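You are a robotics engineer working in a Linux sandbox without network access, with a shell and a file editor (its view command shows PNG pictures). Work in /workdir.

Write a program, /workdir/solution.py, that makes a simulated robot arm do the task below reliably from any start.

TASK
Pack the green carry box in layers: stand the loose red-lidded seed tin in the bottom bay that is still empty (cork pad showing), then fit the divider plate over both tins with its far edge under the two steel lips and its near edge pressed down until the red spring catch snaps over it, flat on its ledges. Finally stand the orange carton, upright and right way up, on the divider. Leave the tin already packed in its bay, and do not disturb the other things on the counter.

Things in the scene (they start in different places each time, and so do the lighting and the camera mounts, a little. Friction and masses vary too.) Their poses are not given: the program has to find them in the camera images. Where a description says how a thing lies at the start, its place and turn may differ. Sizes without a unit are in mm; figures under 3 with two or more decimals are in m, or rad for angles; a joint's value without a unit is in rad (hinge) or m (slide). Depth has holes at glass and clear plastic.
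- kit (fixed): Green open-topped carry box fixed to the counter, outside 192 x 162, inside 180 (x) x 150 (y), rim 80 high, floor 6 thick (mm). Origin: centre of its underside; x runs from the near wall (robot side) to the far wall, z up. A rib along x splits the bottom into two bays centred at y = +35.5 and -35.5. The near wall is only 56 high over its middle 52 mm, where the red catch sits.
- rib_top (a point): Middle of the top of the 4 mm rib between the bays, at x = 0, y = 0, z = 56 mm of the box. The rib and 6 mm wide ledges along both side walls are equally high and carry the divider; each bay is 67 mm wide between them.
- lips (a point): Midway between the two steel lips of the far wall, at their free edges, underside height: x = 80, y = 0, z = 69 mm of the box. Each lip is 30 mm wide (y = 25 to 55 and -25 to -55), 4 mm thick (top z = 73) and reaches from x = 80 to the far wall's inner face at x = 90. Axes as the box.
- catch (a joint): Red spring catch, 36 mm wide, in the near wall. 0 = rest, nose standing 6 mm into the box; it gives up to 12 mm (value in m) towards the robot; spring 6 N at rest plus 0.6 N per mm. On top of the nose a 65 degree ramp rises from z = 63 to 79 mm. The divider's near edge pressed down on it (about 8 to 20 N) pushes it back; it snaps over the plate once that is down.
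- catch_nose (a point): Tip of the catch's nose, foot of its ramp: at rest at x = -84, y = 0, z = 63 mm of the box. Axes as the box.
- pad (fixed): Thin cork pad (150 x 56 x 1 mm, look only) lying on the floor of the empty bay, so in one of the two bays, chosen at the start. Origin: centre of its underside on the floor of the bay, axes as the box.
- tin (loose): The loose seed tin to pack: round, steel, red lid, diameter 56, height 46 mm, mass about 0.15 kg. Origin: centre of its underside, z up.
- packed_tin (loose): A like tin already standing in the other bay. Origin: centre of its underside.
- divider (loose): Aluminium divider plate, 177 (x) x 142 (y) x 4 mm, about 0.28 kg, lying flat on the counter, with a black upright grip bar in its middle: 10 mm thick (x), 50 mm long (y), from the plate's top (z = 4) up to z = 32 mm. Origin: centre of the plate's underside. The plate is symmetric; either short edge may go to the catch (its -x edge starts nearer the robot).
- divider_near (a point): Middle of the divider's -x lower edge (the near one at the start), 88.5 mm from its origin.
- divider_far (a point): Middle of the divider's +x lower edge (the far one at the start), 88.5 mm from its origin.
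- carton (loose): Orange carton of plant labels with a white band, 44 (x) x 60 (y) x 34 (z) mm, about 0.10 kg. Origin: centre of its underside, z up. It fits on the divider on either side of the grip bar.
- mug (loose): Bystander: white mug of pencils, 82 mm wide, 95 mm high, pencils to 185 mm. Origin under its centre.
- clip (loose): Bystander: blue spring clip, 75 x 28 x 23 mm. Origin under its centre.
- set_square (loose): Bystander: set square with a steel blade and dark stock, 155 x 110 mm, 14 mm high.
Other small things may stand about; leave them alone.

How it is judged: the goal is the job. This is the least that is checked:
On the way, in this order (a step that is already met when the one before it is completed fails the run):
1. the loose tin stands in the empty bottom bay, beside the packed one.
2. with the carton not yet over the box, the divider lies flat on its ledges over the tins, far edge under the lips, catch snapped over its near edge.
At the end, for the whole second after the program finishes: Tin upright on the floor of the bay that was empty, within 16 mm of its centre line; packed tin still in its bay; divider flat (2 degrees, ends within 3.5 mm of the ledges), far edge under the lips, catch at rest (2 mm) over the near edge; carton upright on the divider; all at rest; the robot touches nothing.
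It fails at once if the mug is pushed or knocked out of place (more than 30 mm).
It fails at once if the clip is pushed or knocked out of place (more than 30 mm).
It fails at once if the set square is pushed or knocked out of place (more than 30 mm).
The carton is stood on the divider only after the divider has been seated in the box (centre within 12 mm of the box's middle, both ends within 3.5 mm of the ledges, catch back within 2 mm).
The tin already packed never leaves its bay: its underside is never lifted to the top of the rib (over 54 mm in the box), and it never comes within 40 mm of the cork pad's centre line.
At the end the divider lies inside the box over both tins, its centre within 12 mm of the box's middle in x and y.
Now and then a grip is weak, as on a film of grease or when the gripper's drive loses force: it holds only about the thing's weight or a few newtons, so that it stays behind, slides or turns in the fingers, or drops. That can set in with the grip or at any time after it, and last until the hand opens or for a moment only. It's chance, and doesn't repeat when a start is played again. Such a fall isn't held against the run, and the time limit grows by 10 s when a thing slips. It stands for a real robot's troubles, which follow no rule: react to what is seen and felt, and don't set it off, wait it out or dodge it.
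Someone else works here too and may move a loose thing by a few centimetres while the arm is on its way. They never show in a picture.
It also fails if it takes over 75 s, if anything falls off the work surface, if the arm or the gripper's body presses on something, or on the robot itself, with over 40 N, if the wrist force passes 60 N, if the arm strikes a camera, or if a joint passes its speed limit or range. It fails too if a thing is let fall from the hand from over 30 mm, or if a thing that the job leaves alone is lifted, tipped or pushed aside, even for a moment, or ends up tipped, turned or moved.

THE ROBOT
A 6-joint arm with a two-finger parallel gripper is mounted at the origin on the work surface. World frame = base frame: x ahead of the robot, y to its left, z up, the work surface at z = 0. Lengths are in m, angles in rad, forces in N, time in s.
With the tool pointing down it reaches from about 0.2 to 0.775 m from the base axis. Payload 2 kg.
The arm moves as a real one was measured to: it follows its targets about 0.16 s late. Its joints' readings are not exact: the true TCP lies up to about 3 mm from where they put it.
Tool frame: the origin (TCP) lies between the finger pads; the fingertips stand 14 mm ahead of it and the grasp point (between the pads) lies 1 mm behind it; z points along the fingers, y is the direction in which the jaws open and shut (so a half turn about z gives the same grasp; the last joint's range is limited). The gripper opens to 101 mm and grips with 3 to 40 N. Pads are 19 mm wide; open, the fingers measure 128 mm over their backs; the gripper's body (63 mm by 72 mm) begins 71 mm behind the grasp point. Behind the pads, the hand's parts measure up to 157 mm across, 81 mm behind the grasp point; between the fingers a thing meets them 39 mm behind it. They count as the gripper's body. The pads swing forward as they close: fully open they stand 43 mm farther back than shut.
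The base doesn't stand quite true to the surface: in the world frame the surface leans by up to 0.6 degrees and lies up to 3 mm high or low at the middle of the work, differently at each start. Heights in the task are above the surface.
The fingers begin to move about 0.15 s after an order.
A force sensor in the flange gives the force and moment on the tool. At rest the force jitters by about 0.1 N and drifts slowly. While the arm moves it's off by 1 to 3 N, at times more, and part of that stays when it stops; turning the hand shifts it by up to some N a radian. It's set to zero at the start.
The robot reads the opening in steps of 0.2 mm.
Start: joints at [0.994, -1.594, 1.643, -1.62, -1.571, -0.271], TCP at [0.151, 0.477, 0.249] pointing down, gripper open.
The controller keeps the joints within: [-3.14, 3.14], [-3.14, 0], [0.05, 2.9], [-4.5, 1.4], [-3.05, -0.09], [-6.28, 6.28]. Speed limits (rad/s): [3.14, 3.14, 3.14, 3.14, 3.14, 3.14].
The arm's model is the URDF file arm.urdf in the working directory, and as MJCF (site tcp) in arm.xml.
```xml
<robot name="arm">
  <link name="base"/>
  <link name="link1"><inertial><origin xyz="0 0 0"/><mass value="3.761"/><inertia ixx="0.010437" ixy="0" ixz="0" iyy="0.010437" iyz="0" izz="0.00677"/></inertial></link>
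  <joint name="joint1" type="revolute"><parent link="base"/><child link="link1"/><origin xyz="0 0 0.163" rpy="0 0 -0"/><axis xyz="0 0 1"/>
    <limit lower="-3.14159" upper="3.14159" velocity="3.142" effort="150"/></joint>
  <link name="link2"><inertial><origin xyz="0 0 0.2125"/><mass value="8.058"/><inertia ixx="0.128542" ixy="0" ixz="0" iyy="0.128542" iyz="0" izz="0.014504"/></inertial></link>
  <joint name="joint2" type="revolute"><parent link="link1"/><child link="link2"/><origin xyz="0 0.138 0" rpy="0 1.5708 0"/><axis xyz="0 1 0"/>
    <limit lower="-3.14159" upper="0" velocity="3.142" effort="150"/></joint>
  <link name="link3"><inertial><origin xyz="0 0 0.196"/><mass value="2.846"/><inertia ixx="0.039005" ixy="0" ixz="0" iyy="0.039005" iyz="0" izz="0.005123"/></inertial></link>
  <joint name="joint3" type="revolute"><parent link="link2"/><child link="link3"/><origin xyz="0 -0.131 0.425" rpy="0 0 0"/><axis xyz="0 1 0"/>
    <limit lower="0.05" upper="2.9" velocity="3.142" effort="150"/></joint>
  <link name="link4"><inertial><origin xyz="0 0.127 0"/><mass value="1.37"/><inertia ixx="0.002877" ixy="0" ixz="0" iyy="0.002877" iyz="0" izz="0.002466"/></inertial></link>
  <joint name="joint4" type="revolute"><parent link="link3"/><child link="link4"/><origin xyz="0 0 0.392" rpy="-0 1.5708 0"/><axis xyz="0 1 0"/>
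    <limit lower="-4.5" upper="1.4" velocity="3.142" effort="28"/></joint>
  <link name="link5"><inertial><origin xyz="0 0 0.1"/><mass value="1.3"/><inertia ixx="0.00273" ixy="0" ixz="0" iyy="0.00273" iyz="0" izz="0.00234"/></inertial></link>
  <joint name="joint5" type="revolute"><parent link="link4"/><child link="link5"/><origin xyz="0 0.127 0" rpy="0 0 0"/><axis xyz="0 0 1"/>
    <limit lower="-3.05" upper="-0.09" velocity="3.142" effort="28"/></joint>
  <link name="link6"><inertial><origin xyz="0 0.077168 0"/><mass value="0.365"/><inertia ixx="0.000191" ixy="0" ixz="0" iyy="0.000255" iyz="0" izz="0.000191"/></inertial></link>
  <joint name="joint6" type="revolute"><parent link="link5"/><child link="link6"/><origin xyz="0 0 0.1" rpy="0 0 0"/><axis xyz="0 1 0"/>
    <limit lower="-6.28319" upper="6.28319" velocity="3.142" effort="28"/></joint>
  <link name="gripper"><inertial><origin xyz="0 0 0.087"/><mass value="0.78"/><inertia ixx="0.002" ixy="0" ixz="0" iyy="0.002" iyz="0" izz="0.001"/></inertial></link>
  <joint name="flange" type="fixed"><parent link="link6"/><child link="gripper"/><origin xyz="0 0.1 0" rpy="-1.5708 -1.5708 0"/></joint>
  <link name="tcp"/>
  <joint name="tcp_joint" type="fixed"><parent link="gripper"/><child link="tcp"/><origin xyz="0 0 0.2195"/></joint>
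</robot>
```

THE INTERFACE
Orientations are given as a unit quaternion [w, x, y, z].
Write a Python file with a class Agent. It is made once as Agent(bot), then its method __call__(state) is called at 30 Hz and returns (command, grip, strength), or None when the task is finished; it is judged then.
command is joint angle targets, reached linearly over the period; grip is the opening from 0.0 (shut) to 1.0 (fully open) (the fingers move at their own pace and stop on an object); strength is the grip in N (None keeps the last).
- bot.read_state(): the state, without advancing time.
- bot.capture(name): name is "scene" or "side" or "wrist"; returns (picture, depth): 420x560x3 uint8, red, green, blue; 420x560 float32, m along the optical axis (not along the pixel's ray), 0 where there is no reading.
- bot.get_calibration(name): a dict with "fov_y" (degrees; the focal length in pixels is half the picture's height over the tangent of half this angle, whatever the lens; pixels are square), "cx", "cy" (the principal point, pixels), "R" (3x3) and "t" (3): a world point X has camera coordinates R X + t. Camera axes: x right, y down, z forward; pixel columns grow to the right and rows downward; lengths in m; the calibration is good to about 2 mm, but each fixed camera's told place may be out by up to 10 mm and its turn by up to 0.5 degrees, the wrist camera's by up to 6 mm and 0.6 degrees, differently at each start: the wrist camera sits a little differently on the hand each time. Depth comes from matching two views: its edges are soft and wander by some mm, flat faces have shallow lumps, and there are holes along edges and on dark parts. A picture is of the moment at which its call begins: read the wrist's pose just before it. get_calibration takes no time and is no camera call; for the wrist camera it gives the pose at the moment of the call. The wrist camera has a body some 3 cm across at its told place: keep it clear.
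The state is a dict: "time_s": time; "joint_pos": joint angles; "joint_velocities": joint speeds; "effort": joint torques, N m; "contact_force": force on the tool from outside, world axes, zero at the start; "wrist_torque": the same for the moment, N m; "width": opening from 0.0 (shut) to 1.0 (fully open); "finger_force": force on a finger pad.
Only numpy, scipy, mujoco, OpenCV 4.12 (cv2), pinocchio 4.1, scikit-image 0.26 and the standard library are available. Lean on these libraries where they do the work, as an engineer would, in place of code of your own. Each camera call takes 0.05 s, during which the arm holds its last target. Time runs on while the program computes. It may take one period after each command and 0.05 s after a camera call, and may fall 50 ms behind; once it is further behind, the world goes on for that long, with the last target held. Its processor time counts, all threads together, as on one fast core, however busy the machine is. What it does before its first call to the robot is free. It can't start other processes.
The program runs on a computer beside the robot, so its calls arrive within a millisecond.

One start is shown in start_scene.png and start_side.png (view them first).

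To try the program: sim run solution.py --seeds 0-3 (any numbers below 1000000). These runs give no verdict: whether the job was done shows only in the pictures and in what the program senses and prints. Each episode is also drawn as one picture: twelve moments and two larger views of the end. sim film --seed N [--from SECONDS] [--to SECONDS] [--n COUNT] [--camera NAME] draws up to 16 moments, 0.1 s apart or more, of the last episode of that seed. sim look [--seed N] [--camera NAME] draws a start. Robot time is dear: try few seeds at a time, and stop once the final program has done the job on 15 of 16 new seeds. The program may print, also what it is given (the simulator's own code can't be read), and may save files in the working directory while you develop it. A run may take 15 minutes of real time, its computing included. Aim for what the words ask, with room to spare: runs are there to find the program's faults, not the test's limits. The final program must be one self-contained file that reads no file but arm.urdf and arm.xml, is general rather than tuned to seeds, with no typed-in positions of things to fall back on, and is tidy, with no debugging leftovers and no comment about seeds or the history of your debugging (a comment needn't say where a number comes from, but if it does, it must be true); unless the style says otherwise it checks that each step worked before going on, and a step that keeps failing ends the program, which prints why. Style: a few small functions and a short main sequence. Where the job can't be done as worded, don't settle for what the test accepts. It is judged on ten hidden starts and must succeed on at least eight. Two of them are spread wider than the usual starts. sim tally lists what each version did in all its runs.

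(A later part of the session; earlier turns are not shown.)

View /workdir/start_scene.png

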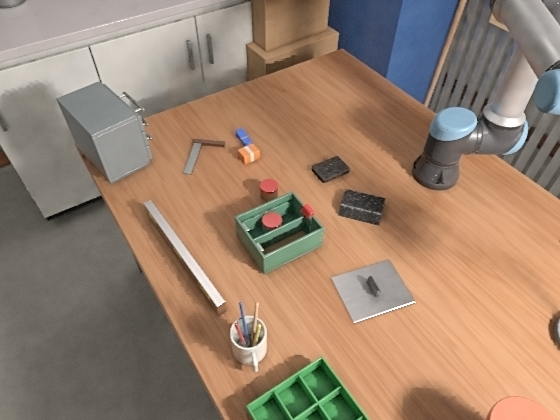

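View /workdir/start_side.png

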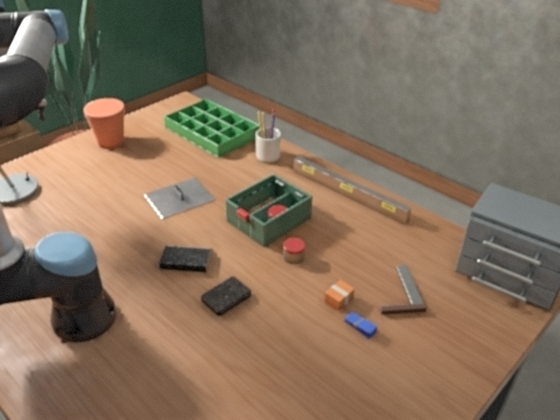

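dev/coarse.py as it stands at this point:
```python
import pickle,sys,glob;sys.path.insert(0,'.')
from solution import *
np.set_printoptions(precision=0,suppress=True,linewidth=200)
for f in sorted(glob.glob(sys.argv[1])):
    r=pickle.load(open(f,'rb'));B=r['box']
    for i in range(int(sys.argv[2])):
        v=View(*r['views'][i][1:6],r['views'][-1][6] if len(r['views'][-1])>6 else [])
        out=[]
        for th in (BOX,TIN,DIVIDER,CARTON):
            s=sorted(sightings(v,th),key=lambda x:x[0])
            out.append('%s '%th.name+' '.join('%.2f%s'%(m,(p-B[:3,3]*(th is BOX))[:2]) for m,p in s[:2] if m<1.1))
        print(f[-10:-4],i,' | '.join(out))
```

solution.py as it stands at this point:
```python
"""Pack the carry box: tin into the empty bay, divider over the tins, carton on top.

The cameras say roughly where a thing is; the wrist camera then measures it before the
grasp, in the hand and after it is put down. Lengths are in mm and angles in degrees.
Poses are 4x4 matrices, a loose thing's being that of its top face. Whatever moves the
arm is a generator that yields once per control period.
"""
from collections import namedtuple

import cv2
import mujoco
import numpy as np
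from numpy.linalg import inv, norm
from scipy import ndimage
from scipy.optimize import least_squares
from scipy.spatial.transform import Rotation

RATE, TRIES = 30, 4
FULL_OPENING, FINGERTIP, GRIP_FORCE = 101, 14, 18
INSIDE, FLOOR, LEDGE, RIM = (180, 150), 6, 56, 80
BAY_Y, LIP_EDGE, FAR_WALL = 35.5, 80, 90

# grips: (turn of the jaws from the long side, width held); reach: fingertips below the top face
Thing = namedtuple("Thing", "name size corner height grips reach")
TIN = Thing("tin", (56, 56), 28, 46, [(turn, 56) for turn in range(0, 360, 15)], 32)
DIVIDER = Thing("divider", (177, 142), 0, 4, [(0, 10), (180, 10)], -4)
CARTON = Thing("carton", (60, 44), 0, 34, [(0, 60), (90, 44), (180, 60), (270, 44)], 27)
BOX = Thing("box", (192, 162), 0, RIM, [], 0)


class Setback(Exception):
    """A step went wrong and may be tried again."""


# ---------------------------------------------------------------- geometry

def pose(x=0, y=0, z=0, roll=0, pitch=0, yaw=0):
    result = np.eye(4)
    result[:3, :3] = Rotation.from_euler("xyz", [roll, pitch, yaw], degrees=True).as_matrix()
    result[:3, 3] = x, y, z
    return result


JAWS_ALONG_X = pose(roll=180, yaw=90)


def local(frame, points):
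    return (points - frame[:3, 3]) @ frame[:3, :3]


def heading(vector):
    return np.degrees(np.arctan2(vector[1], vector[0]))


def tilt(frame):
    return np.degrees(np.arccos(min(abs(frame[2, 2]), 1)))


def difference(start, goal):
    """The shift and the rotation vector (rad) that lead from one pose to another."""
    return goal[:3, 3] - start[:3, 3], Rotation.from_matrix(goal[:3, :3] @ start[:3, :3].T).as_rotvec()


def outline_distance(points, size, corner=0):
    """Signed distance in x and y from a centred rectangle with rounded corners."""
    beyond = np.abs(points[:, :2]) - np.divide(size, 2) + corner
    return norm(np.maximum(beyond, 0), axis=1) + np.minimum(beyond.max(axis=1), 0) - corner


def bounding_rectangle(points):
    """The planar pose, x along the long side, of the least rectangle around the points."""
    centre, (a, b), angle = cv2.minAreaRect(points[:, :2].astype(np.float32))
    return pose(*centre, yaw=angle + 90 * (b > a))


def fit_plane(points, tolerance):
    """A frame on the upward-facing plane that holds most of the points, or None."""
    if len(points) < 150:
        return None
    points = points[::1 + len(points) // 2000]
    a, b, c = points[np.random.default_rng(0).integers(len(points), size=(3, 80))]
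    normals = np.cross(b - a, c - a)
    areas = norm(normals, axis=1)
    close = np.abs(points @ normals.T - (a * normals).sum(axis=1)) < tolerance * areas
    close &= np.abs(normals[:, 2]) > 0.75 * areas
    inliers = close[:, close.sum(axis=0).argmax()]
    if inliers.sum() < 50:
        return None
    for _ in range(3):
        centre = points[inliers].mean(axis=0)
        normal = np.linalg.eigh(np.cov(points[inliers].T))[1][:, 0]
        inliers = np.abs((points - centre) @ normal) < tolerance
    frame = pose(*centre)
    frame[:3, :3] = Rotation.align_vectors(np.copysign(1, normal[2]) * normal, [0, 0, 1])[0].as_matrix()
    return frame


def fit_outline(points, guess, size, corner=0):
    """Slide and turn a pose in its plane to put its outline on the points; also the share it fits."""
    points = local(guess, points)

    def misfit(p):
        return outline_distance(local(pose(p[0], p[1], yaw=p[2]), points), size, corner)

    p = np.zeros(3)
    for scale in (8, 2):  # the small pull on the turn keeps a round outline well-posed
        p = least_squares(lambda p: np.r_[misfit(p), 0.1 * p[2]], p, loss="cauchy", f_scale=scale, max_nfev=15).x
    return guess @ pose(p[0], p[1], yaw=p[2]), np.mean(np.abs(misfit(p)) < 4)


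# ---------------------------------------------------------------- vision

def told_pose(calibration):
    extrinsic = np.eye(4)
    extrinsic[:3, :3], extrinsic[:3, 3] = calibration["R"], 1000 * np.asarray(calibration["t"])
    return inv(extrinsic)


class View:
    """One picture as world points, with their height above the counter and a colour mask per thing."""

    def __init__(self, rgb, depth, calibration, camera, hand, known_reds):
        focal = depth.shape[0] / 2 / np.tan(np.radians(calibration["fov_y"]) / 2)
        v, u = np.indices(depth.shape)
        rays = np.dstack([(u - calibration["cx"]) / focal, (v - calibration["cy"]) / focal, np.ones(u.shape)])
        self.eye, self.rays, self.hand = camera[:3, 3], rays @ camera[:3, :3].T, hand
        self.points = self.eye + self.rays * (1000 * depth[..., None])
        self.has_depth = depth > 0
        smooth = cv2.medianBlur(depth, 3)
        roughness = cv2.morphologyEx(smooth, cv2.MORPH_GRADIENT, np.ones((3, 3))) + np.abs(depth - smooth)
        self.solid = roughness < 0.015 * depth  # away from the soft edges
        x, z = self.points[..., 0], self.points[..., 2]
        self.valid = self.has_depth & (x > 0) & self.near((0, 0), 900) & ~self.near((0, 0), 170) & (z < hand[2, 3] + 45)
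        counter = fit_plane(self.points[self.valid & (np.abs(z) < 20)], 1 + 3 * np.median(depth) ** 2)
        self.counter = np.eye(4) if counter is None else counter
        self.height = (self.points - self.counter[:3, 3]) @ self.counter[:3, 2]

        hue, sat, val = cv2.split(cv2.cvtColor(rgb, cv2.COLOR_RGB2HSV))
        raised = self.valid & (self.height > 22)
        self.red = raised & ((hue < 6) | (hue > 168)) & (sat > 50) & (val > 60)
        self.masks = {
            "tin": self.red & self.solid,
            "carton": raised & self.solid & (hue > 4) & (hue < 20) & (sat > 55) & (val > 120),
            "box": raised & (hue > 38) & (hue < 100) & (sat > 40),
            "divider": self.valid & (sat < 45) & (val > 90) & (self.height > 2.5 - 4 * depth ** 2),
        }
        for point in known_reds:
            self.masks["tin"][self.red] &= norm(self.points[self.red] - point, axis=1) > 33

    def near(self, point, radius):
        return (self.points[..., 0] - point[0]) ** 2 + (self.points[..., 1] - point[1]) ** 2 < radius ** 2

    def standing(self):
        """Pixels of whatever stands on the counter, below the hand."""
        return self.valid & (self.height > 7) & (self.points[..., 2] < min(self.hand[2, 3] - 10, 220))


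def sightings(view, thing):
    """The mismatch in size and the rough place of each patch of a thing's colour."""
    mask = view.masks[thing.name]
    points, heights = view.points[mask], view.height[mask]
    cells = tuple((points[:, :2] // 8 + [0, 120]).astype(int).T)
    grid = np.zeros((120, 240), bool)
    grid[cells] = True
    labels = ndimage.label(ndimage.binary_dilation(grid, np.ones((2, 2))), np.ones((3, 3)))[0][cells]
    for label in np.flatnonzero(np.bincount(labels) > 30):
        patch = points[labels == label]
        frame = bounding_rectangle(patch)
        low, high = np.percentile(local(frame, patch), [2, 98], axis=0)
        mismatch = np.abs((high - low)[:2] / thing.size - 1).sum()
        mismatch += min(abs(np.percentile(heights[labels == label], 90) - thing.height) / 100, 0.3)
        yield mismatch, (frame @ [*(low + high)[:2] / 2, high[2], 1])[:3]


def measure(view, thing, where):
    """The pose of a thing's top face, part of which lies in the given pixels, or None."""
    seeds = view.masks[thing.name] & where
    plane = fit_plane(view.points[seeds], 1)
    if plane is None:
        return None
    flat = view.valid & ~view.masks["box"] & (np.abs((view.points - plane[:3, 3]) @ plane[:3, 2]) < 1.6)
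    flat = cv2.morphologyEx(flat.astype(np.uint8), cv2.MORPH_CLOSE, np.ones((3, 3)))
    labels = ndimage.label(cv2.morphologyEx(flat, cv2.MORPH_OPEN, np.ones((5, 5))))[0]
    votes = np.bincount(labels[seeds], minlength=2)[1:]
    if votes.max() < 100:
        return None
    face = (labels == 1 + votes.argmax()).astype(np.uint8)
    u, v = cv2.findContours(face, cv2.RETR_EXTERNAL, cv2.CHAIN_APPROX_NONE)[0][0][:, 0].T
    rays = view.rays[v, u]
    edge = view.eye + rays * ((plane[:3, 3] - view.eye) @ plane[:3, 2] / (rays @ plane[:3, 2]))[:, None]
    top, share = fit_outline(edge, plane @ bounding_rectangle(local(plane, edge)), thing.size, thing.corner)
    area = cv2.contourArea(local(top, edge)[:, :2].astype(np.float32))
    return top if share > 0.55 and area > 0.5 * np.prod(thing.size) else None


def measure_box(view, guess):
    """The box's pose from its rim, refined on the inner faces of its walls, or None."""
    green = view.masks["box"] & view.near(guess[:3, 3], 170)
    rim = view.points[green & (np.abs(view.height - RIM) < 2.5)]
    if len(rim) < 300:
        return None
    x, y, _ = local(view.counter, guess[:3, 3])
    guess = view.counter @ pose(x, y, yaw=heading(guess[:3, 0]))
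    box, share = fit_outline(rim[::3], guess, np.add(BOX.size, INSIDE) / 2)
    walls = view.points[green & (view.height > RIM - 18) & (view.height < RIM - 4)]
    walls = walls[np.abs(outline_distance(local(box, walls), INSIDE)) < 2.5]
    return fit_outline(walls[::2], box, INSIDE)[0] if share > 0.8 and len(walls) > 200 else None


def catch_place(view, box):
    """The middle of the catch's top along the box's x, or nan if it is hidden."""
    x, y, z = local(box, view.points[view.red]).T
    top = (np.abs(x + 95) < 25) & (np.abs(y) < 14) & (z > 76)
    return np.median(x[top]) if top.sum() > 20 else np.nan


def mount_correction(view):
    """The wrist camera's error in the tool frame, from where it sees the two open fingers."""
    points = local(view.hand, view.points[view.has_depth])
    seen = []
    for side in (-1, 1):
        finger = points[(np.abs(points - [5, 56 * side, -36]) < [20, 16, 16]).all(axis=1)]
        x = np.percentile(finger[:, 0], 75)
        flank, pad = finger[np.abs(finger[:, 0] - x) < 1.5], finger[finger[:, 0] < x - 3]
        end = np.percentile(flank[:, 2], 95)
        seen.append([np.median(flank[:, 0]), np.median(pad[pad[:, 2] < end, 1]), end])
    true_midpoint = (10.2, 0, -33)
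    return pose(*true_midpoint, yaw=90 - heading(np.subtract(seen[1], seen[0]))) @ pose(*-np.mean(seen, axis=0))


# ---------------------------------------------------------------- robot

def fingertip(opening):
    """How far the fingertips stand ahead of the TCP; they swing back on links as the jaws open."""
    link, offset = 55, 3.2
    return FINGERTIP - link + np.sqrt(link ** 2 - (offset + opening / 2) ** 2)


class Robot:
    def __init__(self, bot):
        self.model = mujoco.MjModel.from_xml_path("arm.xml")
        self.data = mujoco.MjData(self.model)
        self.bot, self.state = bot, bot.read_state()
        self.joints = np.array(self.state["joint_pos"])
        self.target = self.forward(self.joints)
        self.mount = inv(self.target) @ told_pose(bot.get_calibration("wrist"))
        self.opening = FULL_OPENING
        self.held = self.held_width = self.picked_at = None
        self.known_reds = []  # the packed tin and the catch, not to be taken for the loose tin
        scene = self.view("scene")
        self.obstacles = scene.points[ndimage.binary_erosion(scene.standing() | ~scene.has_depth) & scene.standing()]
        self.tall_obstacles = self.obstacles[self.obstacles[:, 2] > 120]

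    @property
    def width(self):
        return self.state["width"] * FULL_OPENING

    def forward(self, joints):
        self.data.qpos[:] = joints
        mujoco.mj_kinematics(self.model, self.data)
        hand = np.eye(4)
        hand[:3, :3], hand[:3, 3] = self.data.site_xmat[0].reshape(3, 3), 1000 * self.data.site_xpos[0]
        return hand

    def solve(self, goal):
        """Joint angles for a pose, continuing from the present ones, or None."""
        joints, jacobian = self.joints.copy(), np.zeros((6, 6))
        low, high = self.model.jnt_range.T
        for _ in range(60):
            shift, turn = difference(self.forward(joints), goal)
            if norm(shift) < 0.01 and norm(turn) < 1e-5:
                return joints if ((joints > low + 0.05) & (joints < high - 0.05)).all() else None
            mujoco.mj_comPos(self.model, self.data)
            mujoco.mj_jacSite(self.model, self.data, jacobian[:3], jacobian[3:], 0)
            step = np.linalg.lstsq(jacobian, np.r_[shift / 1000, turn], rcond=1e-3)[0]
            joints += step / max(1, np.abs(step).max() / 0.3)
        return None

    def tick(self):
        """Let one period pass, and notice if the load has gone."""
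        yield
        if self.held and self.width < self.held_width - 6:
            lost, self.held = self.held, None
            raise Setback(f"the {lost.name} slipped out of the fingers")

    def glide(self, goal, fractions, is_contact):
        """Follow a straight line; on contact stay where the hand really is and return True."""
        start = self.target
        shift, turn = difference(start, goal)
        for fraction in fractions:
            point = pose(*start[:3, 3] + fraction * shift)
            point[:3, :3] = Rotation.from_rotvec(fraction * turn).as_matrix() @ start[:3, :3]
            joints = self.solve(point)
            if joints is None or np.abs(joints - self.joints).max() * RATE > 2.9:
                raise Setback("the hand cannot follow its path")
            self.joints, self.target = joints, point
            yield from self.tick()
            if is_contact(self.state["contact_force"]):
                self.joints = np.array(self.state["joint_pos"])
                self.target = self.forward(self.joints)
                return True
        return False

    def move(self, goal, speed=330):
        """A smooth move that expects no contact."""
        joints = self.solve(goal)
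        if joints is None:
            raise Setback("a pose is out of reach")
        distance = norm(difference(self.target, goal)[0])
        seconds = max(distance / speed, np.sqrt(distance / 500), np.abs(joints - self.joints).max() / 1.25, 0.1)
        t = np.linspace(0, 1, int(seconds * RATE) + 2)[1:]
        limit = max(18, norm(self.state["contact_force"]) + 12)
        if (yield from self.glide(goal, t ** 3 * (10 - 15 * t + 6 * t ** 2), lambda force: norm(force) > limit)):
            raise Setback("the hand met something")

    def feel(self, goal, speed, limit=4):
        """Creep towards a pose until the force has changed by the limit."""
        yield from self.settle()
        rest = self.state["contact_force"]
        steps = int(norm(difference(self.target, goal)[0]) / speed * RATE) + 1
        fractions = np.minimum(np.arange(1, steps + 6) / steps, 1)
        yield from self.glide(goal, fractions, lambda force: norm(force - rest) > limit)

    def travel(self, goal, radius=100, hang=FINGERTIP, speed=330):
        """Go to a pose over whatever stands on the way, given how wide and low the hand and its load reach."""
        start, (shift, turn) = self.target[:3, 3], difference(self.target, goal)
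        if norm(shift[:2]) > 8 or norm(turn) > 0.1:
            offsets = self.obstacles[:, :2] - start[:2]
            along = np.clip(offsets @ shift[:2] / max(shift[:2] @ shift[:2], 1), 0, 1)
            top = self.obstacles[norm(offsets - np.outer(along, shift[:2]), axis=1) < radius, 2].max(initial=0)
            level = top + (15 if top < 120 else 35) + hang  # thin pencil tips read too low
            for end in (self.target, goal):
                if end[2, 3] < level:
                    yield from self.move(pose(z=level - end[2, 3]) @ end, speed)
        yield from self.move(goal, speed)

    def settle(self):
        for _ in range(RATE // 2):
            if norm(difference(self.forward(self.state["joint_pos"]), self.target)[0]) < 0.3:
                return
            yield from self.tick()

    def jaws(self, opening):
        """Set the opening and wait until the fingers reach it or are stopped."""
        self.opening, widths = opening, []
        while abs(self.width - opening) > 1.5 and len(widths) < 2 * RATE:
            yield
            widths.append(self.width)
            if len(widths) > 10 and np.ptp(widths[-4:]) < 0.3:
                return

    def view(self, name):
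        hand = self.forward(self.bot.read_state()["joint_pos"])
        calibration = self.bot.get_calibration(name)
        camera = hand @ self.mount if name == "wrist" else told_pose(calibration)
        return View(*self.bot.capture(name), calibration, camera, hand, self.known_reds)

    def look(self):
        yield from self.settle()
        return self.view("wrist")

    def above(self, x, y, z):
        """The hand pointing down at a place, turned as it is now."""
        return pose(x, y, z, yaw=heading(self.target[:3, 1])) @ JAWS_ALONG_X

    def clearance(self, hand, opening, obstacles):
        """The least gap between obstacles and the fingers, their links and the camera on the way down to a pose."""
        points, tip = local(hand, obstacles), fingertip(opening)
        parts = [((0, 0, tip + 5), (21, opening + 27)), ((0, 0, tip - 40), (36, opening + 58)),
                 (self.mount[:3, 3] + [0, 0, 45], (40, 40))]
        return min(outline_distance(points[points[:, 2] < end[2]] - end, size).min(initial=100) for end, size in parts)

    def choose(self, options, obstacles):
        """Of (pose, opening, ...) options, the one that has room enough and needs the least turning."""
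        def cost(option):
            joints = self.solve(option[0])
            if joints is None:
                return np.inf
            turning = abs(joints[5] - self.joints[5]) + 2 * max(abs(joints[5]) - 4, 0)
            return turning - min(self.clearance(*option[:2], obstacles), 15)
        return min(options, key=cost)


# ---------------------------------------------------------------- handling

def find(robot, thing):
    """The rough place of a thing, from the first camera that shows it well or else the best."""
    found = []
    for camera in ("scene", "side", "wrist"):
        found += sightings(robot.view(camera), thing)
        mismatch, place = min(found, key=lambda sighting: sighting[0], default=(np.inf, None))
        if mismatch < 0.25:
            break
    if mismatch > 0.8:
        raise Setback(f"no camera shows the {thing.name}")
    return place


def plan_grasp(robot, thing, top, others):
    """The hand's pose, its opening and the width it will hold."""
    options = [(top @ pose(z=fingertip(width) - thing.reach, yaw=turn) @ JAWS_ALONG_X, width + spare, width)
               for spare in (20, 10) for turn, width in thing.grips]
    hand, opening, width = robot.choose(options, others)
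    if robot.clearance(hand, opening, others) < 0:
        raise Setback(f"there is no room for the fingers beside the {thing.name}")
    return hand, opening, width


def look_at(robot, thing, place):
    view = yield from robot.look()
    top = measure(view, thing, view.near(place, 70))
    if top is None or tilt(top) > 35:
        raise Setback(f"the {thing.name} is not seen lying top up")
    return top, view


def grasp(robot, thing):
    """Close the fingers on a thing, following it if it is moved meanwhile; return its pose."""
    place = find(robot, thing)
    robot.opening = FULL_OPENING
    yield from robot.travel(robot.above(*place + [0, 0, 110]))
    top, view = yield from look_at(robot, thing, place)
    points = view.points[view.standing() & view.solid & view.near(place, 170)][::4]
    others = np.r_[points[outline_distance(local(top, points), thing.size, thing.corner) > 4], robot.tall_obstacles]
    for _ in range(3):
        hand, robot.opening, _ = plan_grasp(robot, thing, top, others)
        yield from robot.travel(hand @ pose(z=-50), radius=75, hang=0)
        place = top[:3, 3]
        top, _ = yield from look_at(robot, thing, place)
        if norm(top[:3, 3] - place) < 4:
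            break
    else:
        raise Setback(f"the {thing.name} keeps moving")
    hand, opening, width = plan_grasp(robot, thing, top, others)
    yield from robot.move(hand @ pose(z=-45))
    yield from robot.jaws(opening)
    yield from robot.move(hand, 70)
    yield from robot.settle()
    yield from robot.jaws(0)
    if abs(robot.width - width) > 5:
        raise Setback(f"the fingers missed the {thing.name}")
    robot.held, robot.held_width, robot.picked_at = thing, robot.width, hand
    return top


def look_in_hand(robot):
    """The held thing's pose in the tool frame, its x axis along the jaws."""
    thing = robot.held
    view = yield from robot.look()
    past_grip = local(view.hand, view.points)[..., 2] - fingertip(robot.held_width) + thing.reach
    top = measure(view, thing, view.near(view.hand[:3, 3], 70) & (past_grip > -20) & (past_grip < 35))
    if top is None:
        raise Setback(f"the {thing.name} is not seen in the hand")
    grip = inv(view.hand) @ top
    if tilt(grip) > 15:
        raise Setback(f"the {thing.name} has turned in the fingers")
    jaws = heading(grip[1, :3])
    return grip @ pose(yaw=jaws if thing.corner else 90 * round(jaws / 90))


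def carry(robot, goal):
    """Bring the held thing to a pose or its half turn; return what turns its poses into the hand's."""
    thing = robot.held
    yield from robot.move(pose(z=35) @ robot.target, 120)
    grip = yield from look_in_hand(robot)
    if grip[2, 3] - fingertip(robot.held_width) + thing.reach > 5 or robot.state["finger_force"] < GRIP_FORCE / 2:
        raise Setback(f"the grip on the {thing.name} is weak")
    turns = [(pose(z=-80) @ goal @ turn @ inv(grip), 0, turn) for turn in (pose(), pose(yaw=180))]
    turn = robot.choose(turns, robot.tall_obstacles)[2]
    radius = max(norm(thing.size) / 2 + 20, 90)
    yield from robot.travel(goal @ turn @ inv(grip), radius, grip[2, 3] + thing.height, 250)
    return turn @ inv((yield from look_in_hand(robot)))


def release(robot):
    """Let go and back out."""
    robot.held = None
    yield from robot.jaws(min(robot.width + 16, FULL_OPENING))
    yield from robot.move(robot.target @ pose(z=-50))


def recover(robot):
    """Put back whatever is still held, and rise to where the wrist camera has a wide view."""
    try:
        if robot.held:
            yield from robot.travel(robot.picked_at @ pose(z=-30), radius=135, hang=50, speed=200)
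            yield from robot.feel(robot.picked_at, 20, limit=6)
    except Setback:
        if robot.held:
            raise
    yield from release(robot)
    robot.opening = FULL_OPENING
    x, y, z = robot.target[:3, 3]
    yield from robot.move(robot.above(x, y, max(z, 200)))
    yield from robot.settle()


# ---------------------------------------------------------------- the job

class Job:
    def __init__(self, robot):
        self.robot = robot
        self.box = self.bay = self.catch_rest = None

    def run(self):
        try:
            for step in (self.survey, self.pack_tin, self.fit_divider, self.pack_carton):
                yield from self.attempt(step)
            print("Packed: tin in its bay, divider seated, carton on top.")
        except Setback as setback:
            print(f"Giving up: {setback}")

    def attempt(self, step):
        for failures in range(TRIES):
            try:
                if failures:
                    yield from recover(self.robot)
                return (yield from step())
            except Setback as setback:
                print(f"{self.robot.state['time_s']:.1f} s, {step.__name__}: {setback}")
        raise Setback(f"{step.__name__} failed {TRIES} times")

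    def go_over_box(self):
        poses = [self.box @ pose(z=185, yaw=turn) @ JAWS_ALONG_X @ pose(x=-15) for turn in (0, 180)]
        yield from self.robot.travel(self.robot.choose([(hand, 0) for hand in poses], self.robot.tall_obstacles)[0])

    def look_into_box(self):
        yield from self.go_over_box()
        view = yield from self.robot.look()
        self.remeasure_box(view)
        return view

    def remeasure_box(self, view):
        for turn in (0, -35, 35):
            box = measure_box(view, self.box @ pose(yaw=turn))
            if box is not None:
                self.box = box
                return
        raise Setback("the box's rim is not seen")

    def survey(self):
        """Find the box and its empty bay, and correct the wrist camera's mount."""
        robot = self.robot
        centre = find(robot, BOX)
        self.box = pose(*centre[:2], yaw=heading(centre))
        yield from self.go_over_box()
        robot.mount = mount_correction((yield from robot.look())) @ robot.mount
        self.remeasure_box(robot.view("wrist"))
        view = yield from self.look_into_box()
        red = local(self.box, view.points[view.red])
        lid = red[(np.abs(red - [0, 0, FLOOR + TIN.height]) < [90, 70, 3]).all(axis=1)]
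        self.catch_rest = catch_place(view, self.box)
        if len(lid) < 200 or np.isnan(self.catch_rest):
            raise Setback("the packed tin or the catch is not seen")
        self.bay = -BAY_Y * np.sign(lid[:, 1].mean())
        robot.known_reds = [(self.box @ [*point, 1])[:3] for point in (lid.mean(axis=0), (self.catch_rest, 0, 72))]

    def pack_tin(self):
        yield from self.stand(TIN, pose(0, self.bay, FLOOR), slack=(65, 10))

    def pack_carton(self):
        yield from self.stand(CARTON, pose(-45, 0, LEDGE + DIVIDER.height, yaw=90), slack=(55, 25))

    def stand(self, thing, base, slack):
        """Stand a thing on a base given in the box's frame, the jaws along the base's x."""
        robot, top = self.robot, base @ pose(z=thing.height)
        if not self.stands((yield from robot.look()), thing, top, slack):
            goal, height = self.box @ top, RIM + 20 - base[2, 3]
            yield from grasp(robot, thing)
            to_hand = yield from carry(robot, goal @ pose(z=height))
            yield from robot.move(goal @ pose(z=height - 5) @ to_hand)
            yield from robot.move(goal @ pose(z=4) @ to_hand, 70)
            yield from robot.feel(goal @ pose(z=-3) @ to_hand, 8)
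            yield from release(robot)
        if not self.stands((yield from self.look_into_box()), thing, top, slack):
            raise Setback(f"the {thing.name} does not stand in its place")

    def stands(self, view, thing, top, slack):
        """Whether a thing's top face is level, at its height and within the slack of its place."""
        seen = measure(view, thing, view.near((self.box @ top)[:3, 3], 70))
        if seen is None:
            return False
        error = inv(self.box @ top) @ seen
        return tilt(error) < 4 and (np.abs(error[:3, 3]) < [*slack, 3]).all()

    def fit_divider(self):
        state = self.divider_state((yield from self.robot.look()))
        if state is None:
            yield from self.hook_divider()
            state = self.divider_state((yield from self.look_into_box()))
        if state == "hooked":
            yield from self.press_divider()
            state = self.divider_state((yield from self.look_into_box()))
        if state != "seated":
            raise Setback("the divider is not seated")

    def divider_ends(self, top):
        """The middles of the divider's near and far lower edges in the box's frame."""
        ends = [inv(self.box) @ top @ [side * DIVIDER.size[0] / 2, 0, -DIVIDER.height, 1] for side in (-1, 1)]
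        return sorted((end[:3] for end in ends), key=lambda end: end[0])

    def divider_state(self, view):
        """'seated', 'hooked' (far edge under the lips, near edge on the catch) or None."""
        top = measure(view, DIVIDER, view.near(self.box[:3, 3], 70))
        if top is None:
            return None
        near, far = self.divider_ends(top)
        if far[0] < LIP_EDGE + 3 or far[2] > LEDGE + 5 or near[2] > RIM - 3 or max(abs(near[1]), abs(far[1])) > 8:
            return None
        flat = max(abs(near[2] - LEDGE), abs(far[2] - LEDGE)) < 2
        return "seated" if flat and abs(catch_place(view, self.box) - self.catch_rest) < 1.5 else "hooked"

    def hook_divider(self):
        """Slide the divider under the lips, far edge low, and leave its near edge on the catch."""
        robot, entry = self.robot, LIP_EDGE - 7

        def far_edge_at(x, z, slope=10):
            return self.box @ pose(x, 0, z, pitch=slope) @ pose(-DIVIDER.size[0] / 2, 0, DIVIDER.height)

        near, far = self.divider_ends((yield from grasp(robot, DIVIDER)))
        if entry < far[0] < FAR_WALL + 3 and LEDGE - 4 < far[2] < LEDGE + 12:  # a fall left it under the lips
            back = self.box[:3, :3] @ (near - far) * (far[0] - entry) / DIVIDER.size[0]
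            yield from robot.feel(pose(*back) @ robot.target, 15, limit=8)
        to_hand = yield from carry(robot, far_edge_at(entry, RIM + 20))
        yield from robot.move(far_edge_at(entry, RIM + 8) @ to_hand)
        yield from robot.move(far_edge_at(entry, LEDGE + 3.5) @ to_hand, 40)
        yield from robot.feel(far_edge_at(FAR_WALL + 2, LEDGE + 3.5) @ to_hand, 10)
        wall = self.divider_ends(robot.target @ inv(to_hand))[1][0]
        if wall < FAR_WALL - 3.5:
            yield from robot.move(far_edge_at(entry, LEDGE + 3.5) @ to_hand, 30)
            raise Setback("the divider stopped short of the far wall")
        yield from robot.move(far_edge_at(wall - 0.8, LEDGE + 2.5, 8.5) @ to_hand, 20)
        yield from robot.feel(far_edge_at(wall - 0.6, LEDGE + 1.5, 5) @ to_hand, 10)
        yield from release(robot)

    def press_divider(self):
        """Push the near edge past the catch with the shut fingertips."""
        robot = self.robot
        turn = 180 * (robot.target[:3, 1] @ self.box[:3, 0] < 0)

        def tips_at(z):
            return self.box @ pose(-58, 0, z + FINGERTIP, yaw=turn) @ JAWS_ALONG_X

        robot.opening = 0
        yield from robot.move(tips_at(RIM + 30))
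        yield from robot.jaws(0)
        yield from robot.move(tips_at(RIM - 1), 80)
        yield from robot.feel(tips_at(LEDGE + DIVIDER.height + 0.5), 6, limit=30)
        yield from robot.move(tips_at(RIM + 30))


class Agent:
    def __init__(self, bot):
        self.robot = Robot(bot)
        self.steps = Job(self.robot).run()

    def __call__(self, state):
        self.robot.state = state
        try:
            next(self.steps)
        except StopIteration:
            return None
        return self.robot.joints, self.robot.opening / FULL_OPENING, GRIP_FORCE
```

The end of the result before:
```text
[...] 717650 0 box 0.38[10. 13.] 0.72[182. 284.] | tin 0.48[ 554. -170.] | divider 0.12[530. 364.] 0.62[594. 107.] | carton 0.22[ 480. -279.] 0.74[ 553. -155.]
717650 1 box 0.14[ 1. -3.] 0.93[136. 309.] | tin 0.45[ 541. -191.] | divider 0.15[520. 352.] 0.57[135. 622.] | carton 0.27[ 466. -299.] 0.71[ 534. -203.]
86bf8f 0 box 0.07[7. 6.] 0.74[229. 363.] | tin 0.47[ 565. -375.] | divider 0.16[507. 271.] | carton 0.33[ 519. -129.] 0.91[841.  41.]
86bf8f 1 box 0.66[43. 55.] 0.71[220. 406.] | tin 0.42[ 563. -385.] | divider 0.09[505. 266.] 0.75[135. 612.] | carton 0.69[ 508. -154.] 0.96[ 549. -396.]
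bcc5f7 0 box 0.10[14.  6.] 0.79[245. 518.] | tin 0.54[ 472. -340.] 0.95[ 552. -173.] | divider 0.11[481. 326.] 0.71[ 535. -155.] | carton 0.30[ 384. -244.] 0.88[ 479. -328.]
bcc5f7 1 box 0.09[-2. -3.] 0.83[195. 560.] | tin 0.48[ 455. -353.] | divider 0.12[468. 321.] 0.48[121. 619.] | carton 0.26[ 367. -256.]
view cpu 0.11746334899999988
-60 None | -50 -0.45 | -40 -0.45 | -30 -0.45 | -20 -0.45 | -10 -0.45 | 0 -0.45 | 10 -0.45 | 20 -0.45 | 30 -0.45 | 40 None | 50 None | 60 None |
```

```bash
cd /workdir && python - <<'EOF'
s=open('solution.py').read()
a='''        mismatch = np.abs((high - low)[:2] / thing.size - 1).sum()
'''
b='''        lost_at_edges = 0.008 * norm(patch[0] - view.eye)
        mismatch = np.abs(((high - low)[:2] + lost_at_edges) / thing.size - 1).sum()
'''
assert a in s
open('solution.py','w').write(s.replace(a,b))
EOF
python dev/coarse.py 'dev/rec_*' 2; rm dev/rec_* dev/old/*
cat > dev/drop.py <<'EOF'

# emulated slips: (thing, trigger) with trigger a distance of the hand from the box centre and a height
_drop = {'until': -1, 'w': 0}
_c2 = Agent.__call__
def _c3(self, state):
    r = _c2(self, state)
    if r is None: return r
    a = self.robot; t = state['time_s']
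    if DROPS and a.held and a.held.name == DROPS[0][0]:
        p = local(_job[0].box, a.forward(state['joint_pos'])[:3, 3])
        if norm(p[:2]) < DROPS[0][1] and p[2] < DROPS[0][2]:
            print('%.1f DROP' % t, DROPS.pop(0), p); _drop.update(until=t + .3, w=a.width + 1.5)
    if t < _drop['until']: return r[0], _drop['w'] / 101, r[2]
    return r
Agent.__call__ = _c3
EOF
cat > dev/godrop.sh <<'EOF'
cd /workdir; (cat solution.py dev/hook.py dev/drop.py; echo "DROPS = $2"; echo "$3") > dev/dropped.py; sim run dev/dropped.py --seeds $1
EOF
bash dev/godrop.sh 10 "[('tin',250,999),('divider',260,999)]"
```

```text
1536de 0 box 0.14[11. -2.] 0.52[153. 455.] | tin 0.08[ 519. -228.] 0.60[ 642. -120.] | divider 0.04[415. 345.] 0.71[636. -90.] | carton 0.18[ 641. -233.]
1536de 1 box 0.82[131. 502.] 1.00[ 63. -29.] | tin 0.16[ 507. -223.] | divider 0.22[403. 360.] 0.42[130. 624.] | carton 0.23[ 629. -224.] 0.47[ 493. -232.]
3bf041 0 box 0.41[9. 6.] 0.56[143. 434.] | tin 0.06[ 660. -245.] 0.66[651. -68.] | divider 0.06[454. 254.] 0.77[635. -53.] | carton 0.19[ 532. -289.] 0.50[ 666. -230.]
3bf041 1 box 0.23[ 5. -4.] 0.72[138. 469.] | tin 0.13[ 648. -262.] | divider 0.19[449. 250.] 0.49[133. 610.] | carton 0.28[ 526. -300.] 0.60[ 631. -267.]
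717650 0 box 0.39[10. 13.] 0.63[182. 284.] | tin 0.10[ 554. -170.] 0.81[605.  96.] | divider 0.05[530. 364.] 0.74[594. 107.] | carton 0.30[ 480. -279.] 0.32[ 553. -155.]
717650 1 box 0.28[ 1. -3.] 0.91[136. 309.] | tin 0.03[ 541. -191.] | divider 0.13[520. 352.] 0.36[135. 622.] | carton 0.20[ 466. -299.] 0.25[ 534. -203.]
86bf8f 0 box 0.17[7. 6.] 0.65[229. 363.] | tin 0.13[ 565. -375.] | divider 0.04[507. 271.] 1.01[ 667. -512.] | carton 0.12[ 519. -129.] 0.58[ 573. -360.]
86bf8f 1 box 0.50[43. 55.] 0.70[220. 406.] | tin 0.10[ 563. -385.] | divider 0.25[505. 266.] 0.55[135. 612.] | carton 0.23[ 508. -154.] 0.51[ 549. -396.]
bcc5f7 0 box 0.17[14.  6.] 0.70[245. 518.] | tin 0.12[ 472. -340.] 0.57[ 552. -173.] | divider 0.07[481. 326.] 0.85[ 535. -155.] | carton 0.19[ 384. -244.] 0.44[ 479. -328.]
bcc5f7 1 box 0.23[-2. -3.] 0.82[195. 560.] | tin 0.08[ 455. -353.] | divider 0.19[468. 321.] 0.27[121. 619.] | carton 0.23[ 367. -256.]
seed 10: ran (58.68 s, 1.69 s of it while the program computed)
  peaks (forces smoothed over 0.04 s; joint_speed as a share of its limit): {'wrist_N': 6.21, 'joint_speed': 0.69}
  printed:
    9.6 DROP ('tin', 250, 999) [-127.8 -207.   115.1]
    10.1 s, pack_tin: the tin slipped out of the fingers
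    27.4 DROP ('divider', 260, 999) [-128.9  218.3  122.9]
    28.0 s, fit_divider: the divider slipped out of the fingers
    40.9 hooked [-87.   -0.5  68.6] [89.6  0.2 56.1] catch -0.1
    46.4 seated [-87.2  -0.3  55.9] [89.8  0.3 56. ] catch 0.0
    Packed: tin in its bay, divider seated, carton on top.
    rec c72797
seed 10 drawn, picture: /workdir/pics/film_18_10.png
1 run
```

```bash
cd /workdir && python - <<'EOF'
s=open('solution.py').read()
s=s.replace('for camera in ("scene", "side", "wrist"):','for camera in ("wrist", "scene", "side"):')
s=s.replace('"divider": self.valid & (sat < 45)','"divider": self.valid & self.solid & (sat < 45)')
open('solution.py','w').write(s)
EOF
bash dev/godrop.sh 11 "[('divider',20,145),('carton',130,999)]"; bash dev/godrop.sh 12 "[('divider',130,999),('carton',50,130)]";  bash dev/godrop.sh 13 "[('tin',150,999)]"
```

```text
seed 11: ran (49.35 s, 1.62 s of it while the program computed)
  peaks (forces smoothed over 0.04 s; joint_speed as a share of its limit): {'wrist_N': 13.92, 'joint_speed': 0.71}
  printed:
    20.6 DROP ('divider', 20, 145) [-15.2   8.9 136. ]
    20.9 s, fit_divider: the divider is not seen in the hand
    22.3 None [-104.6   -1.4   82.3] [70.4 -1.  55.9] catch nan
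    32.3 hooked [-87.   -1.1  68.5] [89.6 -0.7 56. ] catch 0.1
    37.9 seated [-87.    0.2  56.1] [90.  -0.7 56.1] catch -0.1
    44.6 DROP ('carton', 130, 999) [ -44.7 -116.6  116.5]
    45.1 s, pack_carton: the carton slipped out of the fingers
    Packed: tin in its bay, divider seated, carton on top.
    rec ca3bf2
seed 11 drawn, picture: /workdir/pics/film_19_11.png
1 run
seed 12: ran (27.39 s, 0.23 s of it while the program computed)
  peaks (forces smoothed over 0.04 s; joint_speed as a share of its limit): {'wrist_N': 5.21, 'joint_speed': 0.6}
  printed:
    19.1 DROP ('divider', 130, 999) [-72.3  93.8 128.7]
    19.7 s, fit_divider: the divider slipped out of the fingers
    20.8 None [-116.9    7.7   80.2] [60.  11.1 80.3] catch nan
    22.1 s, fit_divider: the divider is not seen lying top up
    24.1 s, fit_divider: the divider is not seen lying top up
    26.0 s, fit_divider: the divider is not seen lying top up
    Giving up: fit_divider failed 4 times
    rec de0231
seed 12 drawn, picture: /workdir/pics/film_20_12.png
1 run
seed 13: ran (14.18 s, 0.42 s of it while the program computed)
  peaks (forces smoothed over 0.04 s; joint_speed as a share of its limit): {'wrist_N': 4.56, 'joint_speed': 0.56}; upsets: ['tin was moved 32 mm at 3.5 s']
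  printed:
    8.9 DROP ('tin', 150, 999) [  -8.1 -145.6  118.4]
    9.5 s, pack_tin: the tin slipped out of the fingers
    10.8 s, pack_tin: no camera shows the tin
    11.8 s, pack_tin: no camera shows the tin
    12.7 s, pack_tin: no camera shows the tin
    Giving up: pack_tin failed 4 times
    rec bba152
seed 13 drawn, picture: /workdir/pics/film_21_13.png
1 run
```

```bash
cd /workdir && python - <<'EOF'
import pickle,sys,glob,numpy as np,cv2
def views(t):
    v=[]
    for f in sorted(glob.glob('dev/rec_%s.pkl*'%t)): v+=pickle.load(open(f,'rb'))['views']
    return v
ims=[]
for t,ts in [('ca3bf2',(22.3,46.3,49.2)),('de0231',(20.8,22.1,24.1)),('bba152',(10.4,10.6,10.8))]:
    V=views(t);print(t,[round(v[0],1) for v in V])
    W=[v for v in V if v[3]['fov_y']>60]
    for x in ts:
        v=min(W,key=lambda v:abs(v[0]-x));im=v[1][...,::-1].copy();cv2.putText(im,'%s %.1f'%(t,v[0]),(5,20),0,.6,(0,255,255),2);ims.append(im)
ims[-1]=V[-1][1][...,::-1];ims[-2]=V[-2][1][...,::-1]
cv2.imwrite('dev/a.png',np.vstack([np.hstack(ims[i:i+3]) for i in range(0,9,3)]))
EOF
```

View /workdir/dev/a.png

```text
ca3bf2 [0, 0, 0.5, 0.5, 0.5, 2.7, 2.7, 3.5, 3.5, 3.5, 3.5, 4.9, 5.8, 8.3, 10.3, 14.1, 14.1, 14.1, 14.1, 15.7, 16.4, 18.8, 20.9, 22.3, 22.3, 22.3, 22.3, 23.0, 23.7, 26.1, 26.9, 32.3, 37.9, 37.9, 37.9, 37.9, 37.9, 39.8, 40.8, 43.1, 46.5, 48.0]
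de0231 [0, 0, 0.1, 0.1, 2.2, 2.2, 2.9, 2.9, 2.9, 2.9, 4.4, 5.2, 7.5, 9.5, 13.3, 13.3, 13.3, 13.3, 14.7, 15.6, 17.9, 20.8, 20.8, 20.8, 20.8, 22.1, 23.1, 23.1, 23.1, 23.1, 24.1, 25.0, 25.0, 25.0, 25.0, 26.0]
bba152 [0, 0, 0.1, 0.1, 0.1, 2.4, 2.4, 2.9, 2.9, 2.9, 2.9, 4.3, 5.3, 7.6, 10.8, 10.8, 10.8, 10.8, 11.8, 11.8, 11.8, 11.8, 12.7, 12.7, 12.7, 12.7]
```

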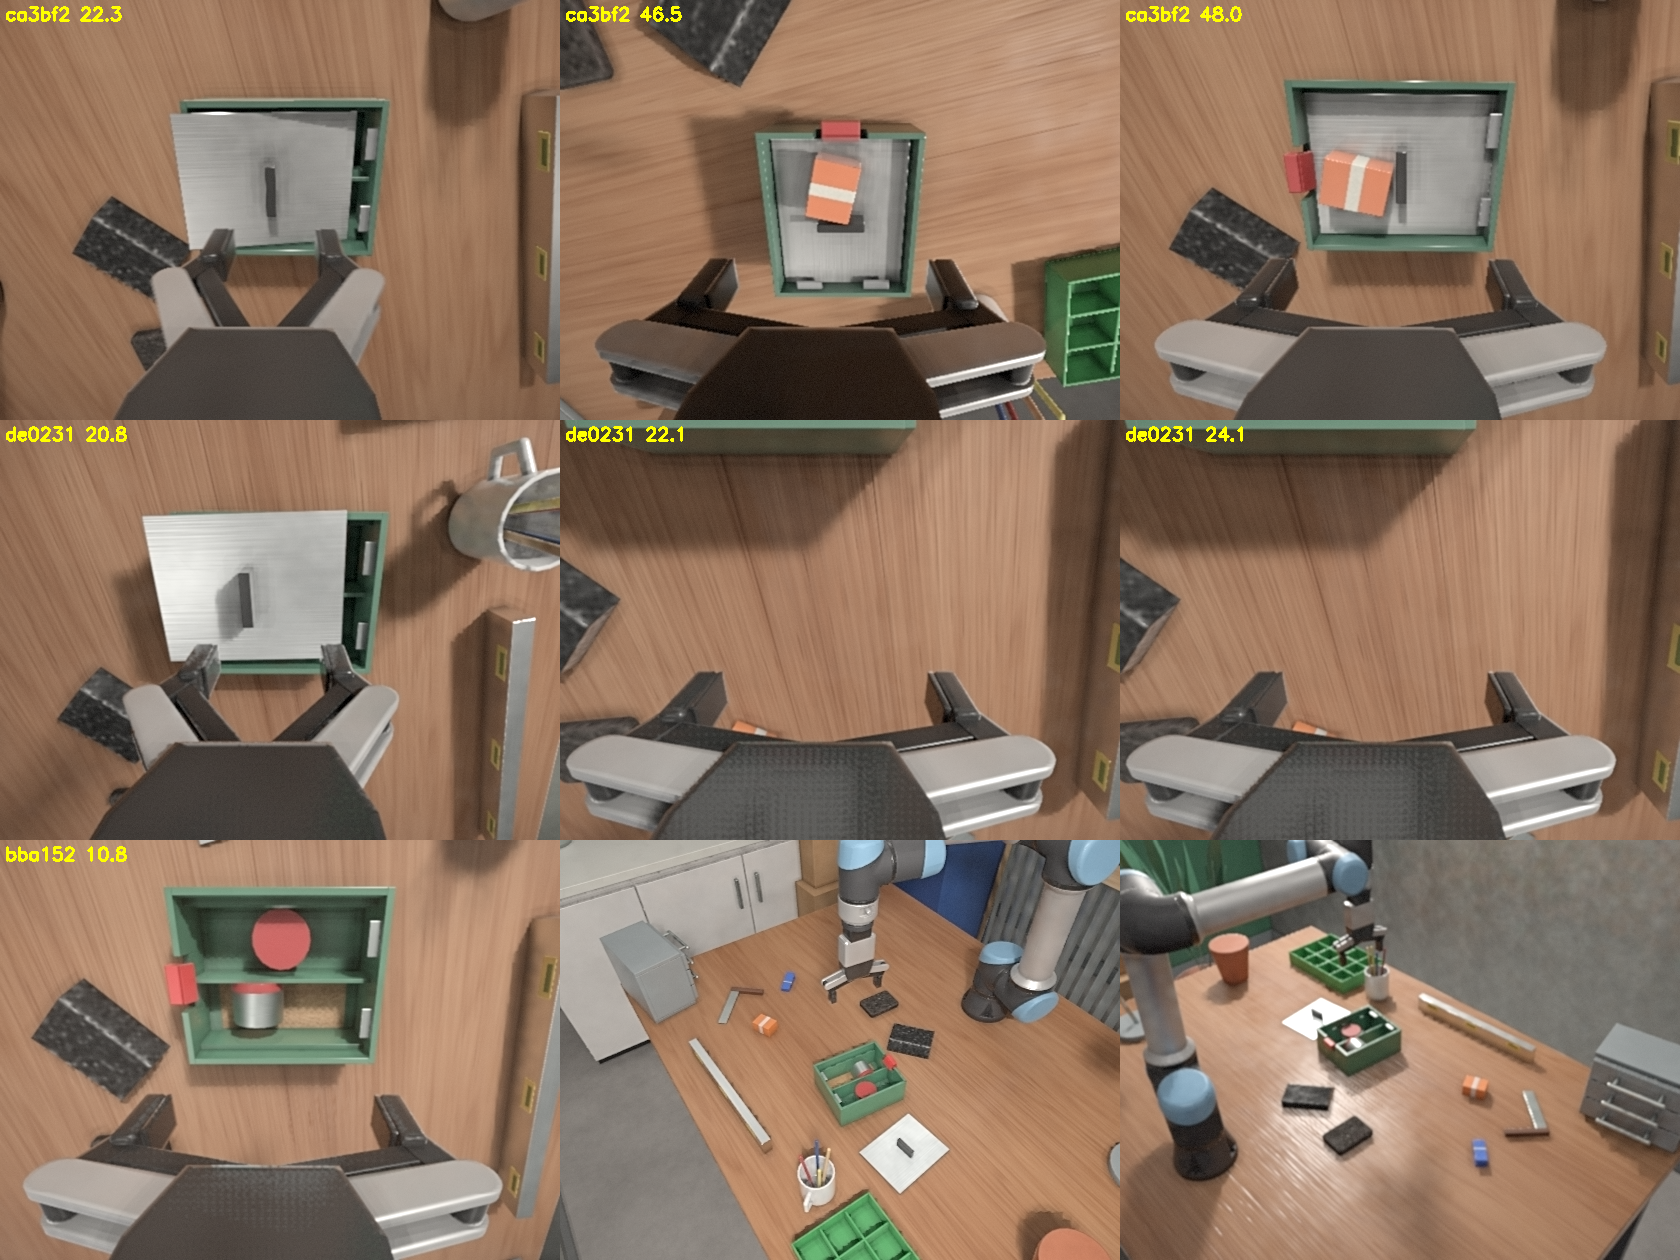

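```bash
cd /workdir && python - <<'EOF'
import pickle,sys,glob;sys.path.insert(0,'.')
from solution import *
np.set_printoptions(precision=0,suppress=True,linewidth=200)
r=pickle.load(open('dev/rec_de0231.pkl','rb'));print(r['box'][:3,3]);ims=[]
for i in (22,23,24,27,28,29):
    v=View(*r['views'][i][1:]);print(i,[(round(m,2),p) for m,p in sorted(sightings(v,DIVIDER),key=lambda x:x[0])[:4]])
    im=r['views'][i][1][...,::-1].copy();im[v.masks['divider']]=(255,0,255);ims.append(im)
cv2.imwrite('dev/a.png',np.vstack([np.hstack(ims[:3]),np.hstack(ims[3:])]))
EOF
```

View /workdir/dev/a.png

```text
[566. 141.  -0.]
22 [(np.float64(0.38), array([541., 157.,  86.])), (np.float64(1.22), array([793., 184.,  95.])), (np.float64(1.81), array([296.,  37.,  27.])), (np.float64(2.17), array([ 834., -115.,   55.]))]
23 [(np.float64(0.4), array([545., 153.,  86.])), (np.float64(0.95), array([ 647., -479.,   12.])), (np.float64(1.39), array([161., 571.,  11.])), (np.float64(1.57), array([310.,  22.,  22.]))]
24 [(np.float64(0.36), array([580., -68.,   7.])), (np.float64(0.65), array([550., 151.,  98.])), (np.float64(0.75), array([ 639., -465.,   20.])), (np.float64(1.12), array([ 83., 627.,  34.]))]
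27 [(np.float64(1.3), array([546.,  75.,  85.])), (np.float64(1.38), array([323.,   3.,  27.])), (np.float64(1.51), array([ 290., -167.,   24.])), (np.float64(1.57), array([293., -49.,  28.]))]
28 [(np.float64(0.41), array([544., 154.,  88.])), (np.float64(0.94), array([ 648., -477.,   14.])), (np.float64(1.26), array([321.,   3.,  21.])), (np.float64(1.38), array([ 75., 169., 244.]))]
29 [(np.float64(0.39), array([580., -67.,   7.])), (np.float64(0.55), array([116., 616.,  24.])), (np.float64(0.67), array([551., 153., 101.])), (np.float64(0.84), array([ 639., -466.,   20.]))]
```

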